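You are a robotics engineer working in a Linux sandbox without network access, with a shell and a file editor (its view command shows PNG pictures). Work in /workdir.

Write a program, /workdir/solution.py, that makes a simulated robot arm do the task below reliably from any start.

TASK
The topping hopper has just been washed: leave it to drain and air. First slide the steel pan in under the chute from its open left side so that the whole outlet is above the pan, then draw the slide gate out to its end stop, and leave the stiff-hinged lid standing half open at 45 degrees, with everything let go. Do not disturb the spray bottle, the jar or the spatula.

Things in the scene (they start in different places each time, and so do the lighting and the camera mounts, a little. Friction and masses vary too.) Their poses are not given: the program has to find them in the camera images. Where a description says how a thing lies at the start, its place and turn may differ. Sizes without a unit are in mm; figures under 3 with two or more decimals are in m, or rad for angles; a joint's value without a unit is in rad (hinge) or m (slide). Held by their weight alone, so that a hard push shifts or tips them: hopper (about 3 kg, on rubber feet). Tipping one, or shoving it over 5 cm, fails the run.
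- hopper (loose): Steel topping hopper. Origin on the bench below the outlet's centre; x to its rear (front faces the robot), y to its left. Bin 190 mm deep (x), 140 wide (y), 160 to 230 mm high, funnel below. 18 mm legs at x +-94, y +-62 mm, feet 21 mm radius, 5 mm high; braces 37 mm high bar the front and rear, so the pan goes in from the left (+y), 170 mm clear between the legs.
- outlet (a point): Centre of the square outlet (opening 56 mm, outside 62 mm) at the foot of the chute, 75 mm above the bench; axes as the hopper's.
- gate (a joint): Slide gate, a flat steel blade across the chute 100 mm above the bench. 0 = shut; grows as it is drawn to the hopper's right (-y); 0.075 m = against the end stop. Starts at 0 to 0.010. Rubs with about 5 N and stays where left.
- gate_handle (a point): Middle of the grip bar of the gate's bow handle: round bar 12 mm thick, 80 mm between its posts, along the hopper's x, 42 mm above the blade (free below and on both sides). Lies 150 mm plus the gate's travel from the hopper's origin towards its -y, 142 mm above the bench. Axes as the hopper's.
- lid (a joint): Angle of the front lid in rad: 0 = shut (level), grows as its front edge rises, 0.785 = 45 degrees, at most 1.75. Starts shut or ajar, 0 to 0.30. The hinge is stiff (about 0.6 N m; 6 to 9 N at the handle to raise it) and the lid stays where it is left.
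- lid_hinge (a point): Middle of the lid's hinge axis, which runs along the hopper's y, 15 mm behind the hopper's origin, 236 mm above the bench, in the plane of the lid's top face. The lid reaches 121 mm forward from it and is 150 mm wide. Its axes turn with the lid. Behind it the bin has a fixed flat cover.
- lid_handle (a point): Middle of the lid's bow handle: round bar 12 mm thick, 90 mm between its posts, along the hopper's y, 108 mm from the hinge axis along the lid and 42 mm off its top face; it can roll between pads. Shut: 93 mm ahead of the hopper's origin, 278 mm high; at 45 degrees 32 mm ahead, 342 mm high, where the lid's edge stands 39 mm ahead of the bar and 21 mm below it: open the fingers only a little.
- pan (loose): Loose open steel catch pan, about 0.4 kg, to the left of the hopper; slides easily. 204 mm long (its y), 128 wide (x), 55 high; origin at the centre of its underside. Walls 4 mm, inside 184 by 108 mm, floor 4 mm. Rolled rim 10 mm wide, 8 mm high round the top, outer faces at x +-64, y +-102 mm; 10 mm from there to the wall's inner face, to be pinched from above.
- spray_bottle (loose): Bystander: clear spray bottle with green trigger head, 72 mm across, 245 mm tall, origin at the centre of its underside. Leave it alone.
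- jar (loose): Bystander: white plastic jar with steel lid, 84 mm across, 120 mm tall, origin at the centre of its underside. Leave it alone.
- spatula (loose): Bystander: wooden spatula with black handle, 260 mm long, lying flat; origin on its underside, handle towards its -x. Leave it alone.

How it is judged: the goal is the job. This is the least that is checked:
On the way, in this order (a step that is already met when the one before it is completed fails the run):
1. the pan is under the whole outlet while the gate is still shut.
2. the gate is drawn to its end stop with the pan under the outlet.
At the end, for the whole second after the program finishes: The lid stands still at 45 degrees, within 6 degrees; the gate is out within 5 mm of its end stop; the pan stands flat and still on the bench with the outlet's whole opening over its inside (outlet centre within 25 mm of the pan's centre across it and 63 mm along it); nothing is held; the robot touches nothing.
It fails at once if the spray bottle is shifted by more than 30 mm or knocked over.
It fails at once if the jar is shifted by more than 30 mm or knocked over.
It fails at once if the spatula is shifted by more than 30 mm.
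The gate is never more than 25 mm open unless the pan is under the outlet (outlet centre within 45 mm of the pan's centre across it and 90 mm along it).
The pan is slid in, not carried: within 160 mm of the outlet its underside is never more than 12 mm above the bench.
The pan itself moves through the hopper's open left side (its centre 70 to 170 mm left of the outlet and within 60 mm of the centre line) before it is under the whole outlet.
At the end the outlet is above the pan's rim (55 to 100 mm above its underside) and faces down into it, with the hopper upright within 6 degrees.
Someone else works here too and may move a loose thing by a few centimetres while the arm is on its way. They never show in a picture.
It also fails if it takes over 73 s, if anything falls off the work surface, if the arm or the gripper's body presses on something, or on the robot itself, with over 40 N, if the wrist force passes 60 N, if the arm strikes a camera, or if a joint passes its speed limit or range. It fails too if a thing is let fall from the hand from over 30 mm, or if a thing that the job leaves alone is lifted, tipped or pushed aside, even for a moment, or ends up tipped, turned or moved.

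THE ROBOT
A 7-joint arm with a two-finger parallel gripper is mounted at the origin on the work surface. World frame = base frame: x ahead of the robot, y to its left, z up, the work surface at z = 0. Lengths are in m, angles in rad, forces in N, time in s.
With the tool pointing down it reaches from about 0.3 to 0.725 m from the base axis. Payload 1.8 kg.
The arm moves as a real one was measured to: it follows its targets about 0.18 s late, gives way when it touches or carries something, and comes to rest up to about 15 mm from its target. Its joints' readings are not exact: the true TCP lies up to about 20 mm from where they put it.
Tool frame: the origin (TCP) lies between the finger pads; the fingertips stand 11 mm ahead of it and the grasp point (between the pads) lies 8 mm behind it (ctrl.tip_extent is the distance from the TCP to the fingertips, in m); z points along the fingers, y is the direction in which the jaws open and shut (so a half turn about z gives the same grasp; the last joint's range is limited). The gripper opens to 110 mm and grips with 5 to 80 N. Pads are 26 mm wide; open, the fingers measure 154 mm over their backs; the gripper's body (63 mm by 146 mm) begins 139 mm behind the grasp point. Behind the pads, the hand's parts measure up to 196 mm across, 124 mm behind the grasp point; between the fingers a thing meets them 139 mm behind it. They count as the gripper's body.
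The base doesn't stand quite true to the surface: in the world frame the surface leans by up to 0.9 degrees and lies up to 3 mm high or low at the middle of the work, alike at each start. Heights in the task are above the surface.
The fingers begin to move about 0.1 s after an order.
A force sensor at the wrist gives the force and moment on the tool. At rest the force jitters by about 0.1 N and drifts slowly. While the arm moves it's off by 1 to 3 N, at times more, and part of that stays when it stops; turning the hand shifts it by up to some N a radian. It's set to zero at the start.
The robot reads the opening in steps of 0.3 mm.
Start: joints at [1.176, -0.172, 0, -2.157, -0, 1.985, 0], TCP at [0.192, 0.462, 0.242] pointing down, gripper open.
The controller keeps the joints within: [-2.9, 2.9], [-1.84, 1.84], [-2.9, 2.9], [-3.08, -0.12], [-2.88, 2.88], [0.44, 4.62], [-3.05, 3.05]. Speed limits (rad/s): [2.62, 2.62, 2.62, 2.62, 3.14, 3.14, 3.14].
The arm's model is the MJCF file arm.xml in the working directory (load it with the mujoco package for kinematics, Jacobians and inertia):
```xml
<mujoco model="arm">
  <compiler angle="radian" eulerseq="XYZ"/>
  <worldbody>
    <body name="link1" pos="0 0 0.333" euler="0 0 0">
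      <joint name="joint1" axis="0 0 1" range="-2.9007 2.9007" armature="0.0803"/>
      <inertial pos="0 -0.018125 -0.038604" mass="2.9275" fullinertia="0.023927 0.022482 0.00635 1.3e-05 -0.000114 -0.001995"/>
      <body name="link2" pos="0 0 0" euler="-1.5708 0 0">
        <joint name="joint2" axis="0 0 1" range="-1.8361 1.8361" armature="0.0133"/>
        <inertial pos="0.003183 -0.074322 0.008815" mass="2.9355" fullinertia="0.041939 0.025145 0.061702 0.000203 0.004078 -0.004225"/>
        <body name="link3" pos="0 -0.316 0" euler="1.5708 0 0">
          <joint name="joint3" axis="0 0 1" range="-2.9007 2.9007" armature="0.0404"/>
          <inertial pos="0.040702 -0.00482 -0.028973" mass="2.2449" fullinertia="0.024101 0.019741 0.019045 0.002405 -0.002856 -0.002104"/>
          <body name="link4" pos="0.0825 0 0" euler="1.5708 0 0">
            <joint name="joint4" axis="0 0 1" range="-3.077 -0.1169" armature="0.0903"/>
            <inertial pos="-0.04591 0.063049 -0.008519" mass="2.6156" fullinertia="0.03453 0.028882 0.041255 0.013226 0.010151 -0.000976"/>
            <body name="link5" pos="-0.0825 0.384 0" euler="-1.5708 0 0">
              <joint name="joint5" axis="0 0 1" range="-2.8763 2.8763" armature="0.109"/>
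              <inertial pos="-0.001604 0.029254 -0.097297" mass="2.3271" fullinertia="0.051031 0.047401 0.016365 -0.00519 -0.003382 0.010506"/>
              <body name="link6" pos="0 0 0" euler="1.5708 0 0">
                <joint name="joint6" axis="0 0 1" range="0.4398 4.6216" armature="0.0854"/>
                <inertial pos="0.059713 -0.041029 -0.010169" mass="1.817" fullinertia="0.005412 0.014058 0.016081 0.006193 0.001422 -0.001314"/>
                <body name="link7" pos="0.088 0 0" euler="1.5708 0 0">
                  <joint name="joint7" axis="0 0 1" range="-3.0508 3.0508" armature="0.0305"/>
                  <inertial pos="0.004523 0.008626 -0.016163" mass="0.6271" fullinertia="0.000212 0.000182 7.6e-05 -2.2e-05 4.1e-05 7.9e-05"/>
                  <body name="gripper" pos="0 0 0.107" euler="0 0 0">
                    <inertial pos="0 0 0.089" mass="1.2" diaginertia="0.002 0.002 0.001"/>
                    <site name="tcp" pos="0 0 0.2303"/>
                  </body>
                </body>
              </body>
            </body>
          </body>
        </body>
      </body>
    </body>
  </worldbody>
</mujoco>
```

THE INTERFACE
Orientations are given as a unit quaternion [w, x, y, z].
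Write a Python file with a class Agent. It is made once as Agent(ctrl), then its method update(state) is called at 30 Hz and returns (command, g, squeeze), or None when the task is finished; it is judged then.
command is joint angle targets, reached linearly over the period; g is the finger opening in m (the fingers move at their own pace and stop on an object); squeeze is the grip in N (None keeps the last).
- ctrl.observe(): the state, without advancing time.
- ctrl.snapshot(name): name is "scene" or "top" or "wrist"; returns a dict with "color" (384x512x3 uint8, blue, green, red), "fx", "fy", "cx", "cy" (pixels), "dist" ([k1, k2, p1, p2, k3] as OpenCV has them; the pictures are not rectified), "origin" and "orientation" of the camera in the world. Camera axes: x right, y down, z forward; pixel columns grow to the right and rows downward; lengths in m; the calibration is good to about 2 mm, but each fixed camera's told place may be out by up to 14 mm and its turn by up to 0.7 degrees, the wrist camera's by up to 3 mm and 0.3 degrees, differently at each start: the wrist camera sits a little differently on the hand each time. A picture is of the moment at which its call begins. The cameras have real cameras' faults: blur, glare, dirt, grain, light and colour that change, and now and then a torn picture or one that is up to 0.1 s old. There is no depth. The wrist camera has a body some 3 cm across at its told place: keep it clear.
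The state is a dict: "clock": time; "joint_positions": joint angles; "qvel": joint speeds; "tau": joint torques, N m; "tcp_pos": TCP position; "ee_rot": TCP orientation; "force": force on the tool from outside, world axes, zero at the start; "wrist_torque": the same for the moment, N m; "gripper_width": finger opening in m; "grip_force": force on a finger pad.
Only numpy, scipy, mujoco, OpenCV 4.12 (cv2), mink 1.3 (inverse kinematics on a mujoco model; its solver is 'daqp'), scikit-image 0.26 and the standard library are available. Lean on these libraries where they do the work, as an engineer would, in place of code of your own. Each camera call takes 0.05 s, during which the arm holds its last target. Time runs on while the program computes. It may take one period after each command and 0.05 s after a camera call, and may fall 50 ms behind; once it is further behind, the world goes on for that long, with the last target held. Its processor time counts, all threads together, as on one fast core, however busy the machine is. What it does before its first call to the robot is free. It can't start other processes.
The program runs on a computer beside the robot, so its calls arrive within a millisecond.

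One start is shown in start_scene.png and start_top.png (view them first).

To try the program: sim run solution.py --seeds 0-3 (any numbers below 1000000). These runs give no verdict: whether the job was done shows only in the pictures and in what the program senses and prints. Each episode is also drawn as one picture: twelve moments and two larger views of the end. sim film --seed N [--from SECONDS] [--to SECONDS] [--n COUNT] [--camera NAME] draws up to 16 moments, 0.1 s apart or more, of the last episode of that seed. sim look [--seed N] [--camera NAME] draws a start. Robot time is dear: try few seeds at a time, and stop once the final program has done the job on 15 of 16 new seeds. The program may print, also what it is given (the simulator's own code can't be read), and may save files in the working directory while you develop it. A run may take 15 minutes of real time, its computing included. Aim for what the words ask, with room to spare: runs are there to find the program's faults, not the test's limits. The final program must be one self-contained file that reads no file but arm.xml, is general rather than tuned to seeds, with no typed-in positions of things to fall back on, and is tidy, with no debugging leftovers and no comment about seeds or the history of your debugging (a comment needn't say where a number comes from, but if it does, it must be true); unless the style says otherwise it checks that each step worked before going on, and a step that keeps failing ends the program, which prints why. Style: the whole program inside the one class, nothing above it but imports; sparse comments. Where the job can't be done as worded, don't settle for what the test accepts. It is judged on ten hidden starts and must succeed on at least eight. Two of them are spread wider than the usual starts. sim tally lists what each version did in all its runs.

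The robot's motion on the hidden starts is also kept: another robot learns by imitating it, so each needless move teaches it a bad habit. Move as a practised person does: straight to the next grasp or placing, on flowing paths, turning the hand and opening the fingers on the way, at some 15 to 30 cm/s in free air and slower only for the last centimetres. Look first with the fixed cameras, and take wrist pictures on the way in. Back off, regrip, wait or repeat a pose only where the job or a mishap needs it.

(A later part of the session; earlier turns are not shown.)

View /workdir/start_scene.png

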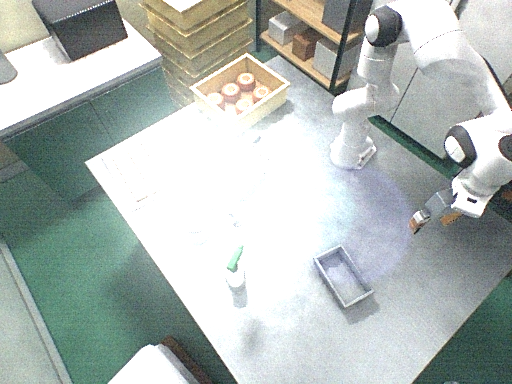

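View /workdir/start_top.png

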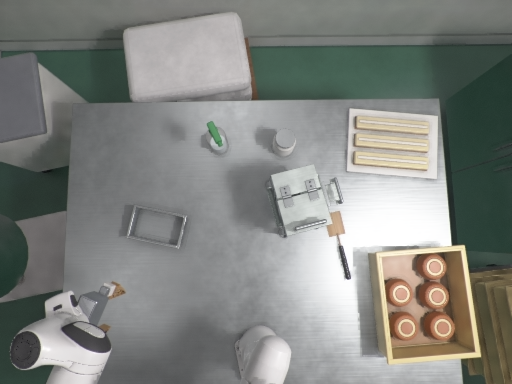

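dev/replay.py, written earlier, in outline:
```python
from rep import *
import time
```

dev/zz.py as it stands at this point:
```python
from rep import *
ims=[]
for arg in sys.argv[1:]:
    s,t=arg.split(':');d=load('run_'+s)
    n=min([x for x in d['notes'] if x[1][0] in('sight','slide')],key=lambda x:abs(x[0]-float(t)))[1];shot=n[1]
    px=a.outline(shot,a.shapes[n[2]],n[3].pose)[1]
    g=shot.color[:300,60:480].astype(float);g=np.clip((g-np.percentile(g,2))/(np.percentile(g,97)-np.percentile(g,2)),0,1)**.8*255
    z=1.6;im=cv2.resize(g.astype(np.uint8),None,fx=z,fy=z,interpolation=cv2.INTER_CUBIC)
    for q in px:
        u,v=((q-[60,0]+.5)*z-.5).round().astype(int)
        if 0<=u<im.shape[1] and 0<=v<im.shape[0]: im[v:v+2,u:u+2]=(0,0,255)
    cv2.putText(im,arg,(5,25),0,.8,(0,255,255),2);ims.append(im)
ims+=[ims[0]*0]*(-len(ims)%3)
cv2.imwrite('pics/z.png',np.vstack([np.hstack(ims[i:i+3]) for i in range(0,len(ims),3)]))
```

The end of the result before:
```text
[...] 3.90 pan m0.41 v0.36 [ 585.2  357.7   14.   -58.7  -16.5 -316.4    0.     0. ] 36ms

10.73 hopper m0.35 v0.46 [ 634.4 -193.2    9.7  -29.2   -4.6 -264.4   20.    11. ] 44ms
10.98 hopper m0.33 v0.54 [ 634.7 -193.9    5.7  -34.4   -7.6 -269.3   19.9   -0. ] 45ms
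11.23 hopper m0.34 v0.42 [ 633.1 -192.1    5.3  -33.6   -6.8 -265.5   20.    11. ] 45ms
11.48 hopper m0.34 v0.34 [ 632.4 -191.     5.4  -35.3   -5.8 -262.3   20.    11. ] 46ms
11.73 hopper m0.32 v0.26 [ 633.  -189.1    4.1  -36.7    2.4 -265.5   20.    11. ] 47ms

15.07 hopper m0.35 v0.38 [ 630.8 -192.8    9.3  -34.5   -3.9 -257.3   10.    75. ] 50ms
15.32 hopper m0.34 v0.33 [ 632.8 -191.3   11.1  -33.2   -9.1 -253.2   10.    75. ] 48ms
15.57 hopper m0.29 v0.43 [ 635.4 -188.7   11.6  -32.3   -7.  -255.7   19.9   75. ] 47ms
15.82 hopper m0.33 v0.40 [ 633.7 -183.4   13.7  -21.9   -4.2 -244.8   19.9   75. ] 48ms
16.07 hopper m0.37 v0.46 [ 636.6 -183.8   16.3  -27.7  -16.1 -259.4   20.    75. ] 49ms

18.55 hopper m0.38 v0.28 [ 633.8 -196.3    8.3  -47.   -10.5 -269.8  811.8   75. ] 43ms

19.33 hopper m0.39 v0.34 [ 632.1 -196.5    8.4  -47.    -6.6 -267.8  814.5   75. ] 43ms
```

```bash
cd /workdir/dev; sed -i 's/im\[v:v+2,u:u+2\]=(0,0,255)/im[v-1:v+2,u-1:u+2]=(0,0,255)/' zz.py; python zz.py r0:2.18 r0:2.68 r5:3.65 r0:9.58 r0:10.08 r5:11.48 r1:20.7 r0:19.62 r2:16.79
```

View /workdir/pics/z.png

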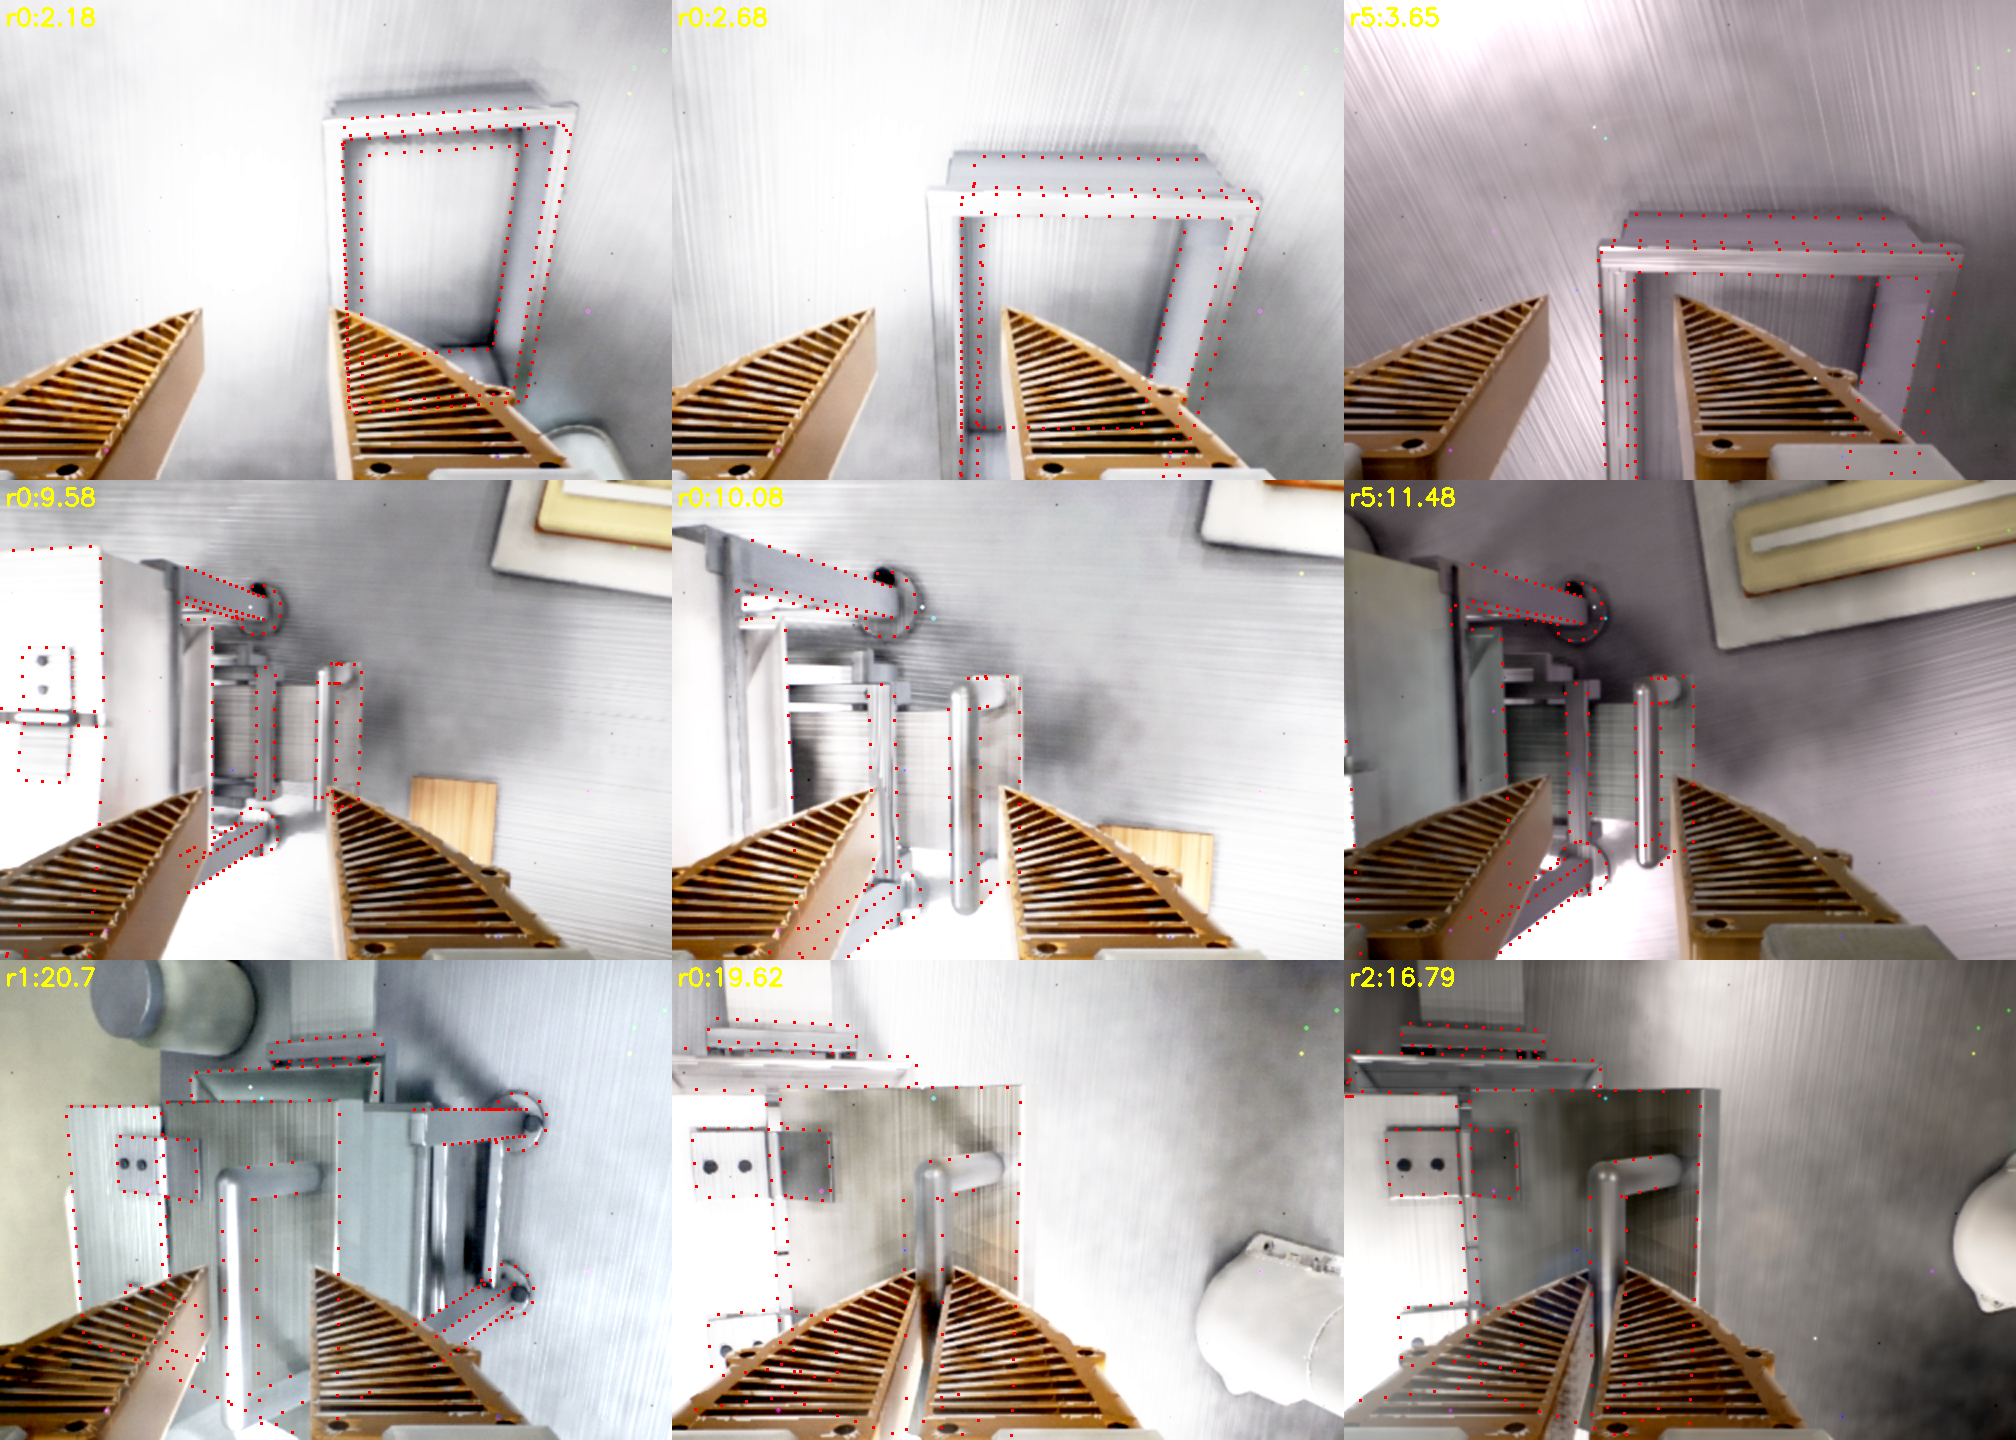

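```bash
cd /workdir/dev; cat > calib.py <<'E'
from replay import *
import mujoco
from scipy.optimize import least_squares
from scipy.sparse import lil_matrix
from types import SimpleNamespace as NS
np.set_printoptions(precision=1,suppress=True,linewidth=200)
m=mujoco.MjModel.from_xml_path('arm.xml');d=mujoco.MjData(m)
def fk(q):
    d.qpos[:]=q;mujoco.mj_kinematics(m,d);T=np.eye(4);T[:3,:3]=d.site('tcp').xmat.reshape(3,3);T[:3,3]=d.site('tcp').xpos;return T
def grav(q):
    d.qpos[:]=q;mujoco.mj_forward(m,d);return d.qfrc_bias.copy()
def H(v): T=np.eye(4);T[:3,:3]=cv2.Rodrigues(np.array(v[3:],float))[0];T[:3,3]=v[:3];return T
runs=sys.argv[1:];pics=[];NG=16;NR=15;x=np.zeros(NG+NR*len(runs))
for r,s in enumerate(runs):
    D=load('run_r'+s);T=np.array([l['st']['clock'] for l in D['log']]);Q=np.array([l['st']['joint_positions'] for l in D['log']]);first=True
    ns=[(t,n) for t,n in D['notes'] if n[0]=='sight'];tp=max(t for t,n in ns if n[2]=='pan')
    for t,n in ns:
        if (n[2]=='hopper' and t<tp) or n[3].view<.22: continue
        q=np.array([np.interp(t-.05,T,c) for c in Q.T]);sh=rebuild(n[1]);C=np.eye(4);C[:3,:3]=sh.axes;C[:3,3]=sh.origin
        pics.append(NS(r=r,t=t,q=q,g=grav(q),rel=np.linalg.inv(fk(q))@C,C=C,sh=sh,thing=n[2],pose=n[3].pose.copy()))
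    P=[p for p in pics if p.r==r];o=NG+NR*r
    x[o+6:o+9]=np.median([p.pose[[0,1,5]] for p in P if p.thing=='pan'],0);Hh=[p.pose for p in P if p.thing=='hopper'];x[o+9:o+12]=np.median(Hh,0)[[0,1,5]]
    x[o+12:o+15]=[h for h in Hh if h[6]<.5][-1][6],Hh[-1][6],[h for h in Hh if h[7]<.05][-1][7]
SAG=float(os.environ.get('SAG',1))
def state(x,p):
    o=NG+NR*p.r;dq=x[:7].copy();dq[1:6]+=x[10:15]*p.g[1:6]/np.array([30,10,20,2,2])
    C=H([0,0,x[9],x[7],x[8],0])@fk(p.q+dq)@p.rel@H(x[o:o+6])
    v=x[o+6:o+9] if p.thing=='pan' else x[o+9:o+12]
    pose=np.array([v[0],v[1],0,0,0,v[2],0,0.])
    if p.thing=='hopper': pose[6]=x[o+13] if p.pose[6]>.5 else x[o+12];pose[7]=.075+x[15] if p.pose[7]>.05 else x[o+14]
    p.sh.axes,p.sh.origin=C[:3,:3],C[:3,3];return pose
def assoc(p,pose,width):
    sh=p.sh;pts,px,nr,part=a.outline(sh,a.shapes[p.thing],pose);off=np.linspace(-2,2,41)*width
    pr=(px[:,None]+nr[:,None]*off[:,None]).astype('f4');g=cv2.remap(sh.gradient,pr,None,1);st=cv2.remap(sh.strength,pr,None,1)
    ac=abs(np.einsum('nkc,nc->nk',g,nr));ak=abs(np.einsum('nkc,nc->nk',g,nr[:,::-1]*[1,-1]))
    ev=((ac>=np.roll(ac,1,1))&(ac>=np.roll(ac,-1,1)))*np.maximum(ac-ak,0)*st*np.exp(-.5*(off/width)**2)
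    k=ev.max(1)>.1;ax,o=a.part_frames(pose)
    p.loc=np.einsum('nji,nj->ni',ax[part],pts-o[part])[k];p.part=part[k];p.n=nr[k];p.tg=((px*nr).sum(1)+off[ev.argmax(1)])[k];p.w=np.sqrt(ev.max(1)[k]);p.match=ev.max(1).sum()/((st[:,20]>0).sum()+10)
def one(x,p):
    ax,o=a.part_frames(state(x,p));P=np.einsum('nij,nj->ni',ax[p.part],p.loc)+o[p.part]
    return ((a.project(p.sh,P)[0]*p.n).sum(1)-p.tg)*p.w
sig=np.r_[[1e-4]+[.02]*6,.01,.01,.005,[.01*SAG+1e-7]*5,.002,np.tile([.0015]*3+[.003]*3+[9]*9,len(runs))]
for it,w in enumerate((0,5,3,2,2)):
    for p in pics:
        if it==0: p.sh.axes,p.sh.origin=p.C[:3,:3],p.C[:3,3];assoc(p,p.pose,1.5)
        else: assoc(p,state(x,p),w)
    f=lambda x:np.concatenate([one(x,p) for p in pics]+[(x/sig)*np.where(sig<9,1,0)*2])
    S=lil_matrix((len(f(x)),len(x)));i=0
    for p in pics: S[i:i+len(p.w),:NG]=1;S[i:i+len(p.w),NG+NR*p.r:NG+NR*p.r+NR]=1;i+=len(p.w)
    for j in range(len(x)):S[i+j,j]=1
    from scipy.optimize._numdiff import approx_derivative,group_columns
    G=group_columns(S)
    for k in range(6 if it==0 else 3):
        r=f(x);J=approx_derivative(f,x,'2-point',abs_step=1e-6,sparsity=(S.tocsr(),G)).toarray();W=1/(1+(r/(1.2 if it else 8/(k+1)))**2);W[i:]=1
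        x-=np.linalg.solve((J.T*W)@J+1e-3*np.eye(len(x)),(J.T*W)@r)
    print(it,np.median(abs(f(x))).round(2),np.mean([p.match for p in pics]).round(3),x[:NG]*1e3)
print(x[NG:].reshape(-1,NR)*1e3)
for r in range(len(runs)): print(runs[r],' '.join('%s%.0f'%(p.thing[0],p.match*100) for p in pics if p.r==r))
E
export OMP_NUM_THREADS=1; (SAG=0 python calib.py 0 1 2 4 5 > /tmp/a & SAG=1 python calib.py 0 1 2 4 5 >/tmp/b; wait); cat /tmp/a /tmp/b
```

```text
0 0.63 0.358 [-0.   0.5 10.4 -7.9 15.3 -4.9 -0.3 10.9 -0.  -7.2  0.  -0.  -0.  -0.  -0.  -0.6]
1 0.81 0.45 [-0.  -0.2  8.4 -8.  16.2 -6.5 -0.2  9.4  0.8 -7.5 -0.  -0.  -0.  -0.  -0.  -0.5]
2 0.66 0.41 [-0.  -0.1  7.9 -7.5 16.6 -7.4 -0.6  8.7  1.9 -7.3  0.  -0.  -0.  -0.  -0.  -0.2]
3 0.56 0.37 [-0.   0.2  7.7 -7.5 16.6 -7.6 -0.7  8.4  2.4 -6.8  0.  -0.  -0.  -0.  -0.  -0.1]
4 0.56 0.371 [-0.   0.4  7.4 -7.6 16.6 -7.7 -0.8  8.2  2.5 -6.7  0.  -0.  -0.   0.  -0.  -0.1]
[[  -1.4   -3.3   -2.4   -1.7    0.6    0.2  582.3  352.5  151.4  511.2 -116.    93.9  156.9  831.5   10. ]
 [   0.3   -2.8   -2.    -2.4    2.1    2.2  509.6  225.1  -57.5  668.9  -54.3   70.4  145.3  775.3    1.4]
 [  -0.7   -3.4   -2.9   -2.9   -3.3   -1.3  519.4  342.5 -316.8  593.1   -8.1  103.9   71.2  869.7    8.5]
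 [  -0.3   -1.2   -4.2   -3.4   -2.5    1.7  526.3  386.  -231.1  511.6  -79.5  -73.2  255.8  800.3    5.2]
 [  -1.1    0.4   -1.2   -4.9   -3.7   -2.2  570.6  364.1 -323.8  631.1 -171.9 -251.8   11.4  818.3   10.6]]
0 p37 p34 p43 p42 p40 h39 h34 h36 h35 h34 h33 h34 h35 h32 h30 h33 h28 h32 h36 h39 h39 h37 h40
1 p45 p49 p46 p39 p39 h38 h33 h34 h36 h32 h25 h33 h31 h31 h31 h33 h40 h32 h36
2 p41 p41 p41 p39 p33 p36 h35 h34 h38 h34 h32 h31 h25 h42 h39 h40 h39 h43 h41
4 p33 p41 p48 p47 p44 h38 h36 h39 h39 h36 h38 h38 h35 h37 h43
5 p33 p40 p45 p24 p44 p42 p45 p44 p43 p41 h37 h34 h35 h37 h34 h37 h35 h31 h35 h39 h39 h39
0 0.63 0.358 [ -0.    2.9  11.8   8.3  16.2  -3.6   0.6  10.7  -0.1  -5.9   0.3  -3.  -11.7  -1.3  -0.3  -0.5]
1 0.81 0.449 [ -0.   -1.6   9.2   5.5  17.4  -3.    0.4   9.6   1.7  -5.9  -1.2  -1.3 -10.2  -1.4  -2.5  -0.5]
2 0.66 0.41 [ -0.   -1.6   8.4   7.9  17.9  -2.9   0.2   8.8   3.   -5.3  -1.3  -0.3 -11.4  -1.5  -3.4  -0.3]
3 0.56 0.371 [ -0.   -0.3   8.1  10.   17.6  -3.    0.5   8.4   3.8  -4.7  -1.    0.4 -12.3  -1.   -3.6  -0.1]
4 0.56 0.371 [ -0.    0.5   7.8  10.9  17.4  -3.    0.7   8.1   4.1  -4.5  -0.8   1.  -12.7  -0.7  -3.7  -0. ]
[[  -1.5   -3.6   -0.6   -1.3    1.1    0.2  583.   353.5  149.9  513.  -115.9   92.7  155.4  831.     9.9]
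 [   0.3   -3.    -0.6   -1.6    2.3    1.5  511.1  226.3  -56.8  670.4  -53.9   69.6  147.   773.4    1.4]
 [  -0.6   -3.5   -1.2   -2.    -3.7   -0.6  519.9  343.4 -318.6  594.8   -7.6  101.8   68.   869.     8.6]
 [  -0.3   -1.6   -2.3   -3.3   -2.3    2.   526.9  387.  -232.2  513.4  -79.3  -75.4  252.1  798.5    5.3]
 [  -0.9   -0.     0.2   -4.8   -3.9   -2.4  571.1  365.1 -324.6  632.8 -171.8 -252.3   14.4  815.    10.7]]
0 p36 p35 p42 p43 p41 h39 h34 h36 h36 h34 h32 h34 h35 h33 h31 h33 h28 h32 h36 h38 h39 h38 h41
1 p46 p49 p46 p39 p38 h38 h34 h34 h37 h32 h25 h33 h30 h31 h31 h33 h40 h31 h37
2 p41 p41 p40 p40 p32 p37 h35 h34 h37 h35 h32 h32 h25 h41 h38 h40 h39 h42 h41
4 p34 p41 p48 p47 p44 h38 h36 h39 h39 h36 h38 h38 h35 h37 h43
5 p33 p39 p45 p24 p44 p42 p45 p44 p43 p41 h37 h34 h36 h37 h34 h37 h36 h31 h35 h39 h39 h39
```

```bash
cd /workdir/dev; sed -i 's|+\[(x/sig)\*np.where(sig<9,1,0)\*2\])|+[(x/sig)*np.where(sig<9,1,0)*2,x[NG:].reshape(-1,NR)[:,:6].mean(0)/sig[NG:NG+6]*60])|; s|    for j in range(len(x)):S\[i+j,j\]=1|    for j in range(len(x)):S[i+j,j]=1\n    for j in range(6):S[i+len(x)+j,NG+j::NR]=1|' calib.py; export OMP_NUM_THREADS=1; SAG=0 python calib.py 0 1 2 4 5 | tail -11
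```

```text
4 0.6 0.364 [ -0.    2.3   8.8 -11.7  17.5  -9.   -2.    7.2  -1.6  -3.4  -0.    0.   -0.    0.   -0.   -0.7]
[[  -1.1   -1.    -0.1    1.8    2.1    0.7  580.3  348.8  156.   507.4 -112.8   96.3  164.5  806.9   10.2]
 [   0.7   -1.3    0.8    0.7    3.9    2.4  506.7  221.5  -55.7  665.3  -51.9   73.5  144.   766.     1.7]
 [   0.3   -1.2   -0.6    0.    -3.7   -1.2  516.5  338.6 -316.4  588.6   -5.4  106.1   77.   862.6    9. ]
 [  -0.2    0.9   -1.5   -0.2   -0.7    0.7  523.3  382.5 -227.7  507.4  -76.2  -70.2  259.7  797.3    5.6]
 [  -0.2    2.3    1.3   -2.    -2.3   -2.7  568.2  360.8 -322.1  627.5 -169.  -249.1   14.7  816.1   11. ]]
0 p37 p34 p43 p43 p40 h31 h30 h36 h35 h34 h33 h34 h34 h32 h30 h32 h27 h32 h36 h39 h39 h36 h37
1 p40 p48 p46 p38 p37 h36 h33 h34 h36 h32 h24 h34 h31 h31 h30 h33 h40 h29 h34
2 p41 p42 p41 p39 p33 p34 h27 h33 h37 h34 h32 h32 h25 h40 h38 h40 h40 h43 h41
4 p32 p41 p48 p47 p43 h36 h35 h38 h39 h36 h38 h38 h35 h38 h42
5 p33 p40 p45 p24 p43 p41 p44 p43 p43 p39 h35 h34 h35 h36 h34 h37 h36 h31 h35 h38 h36 h37
```

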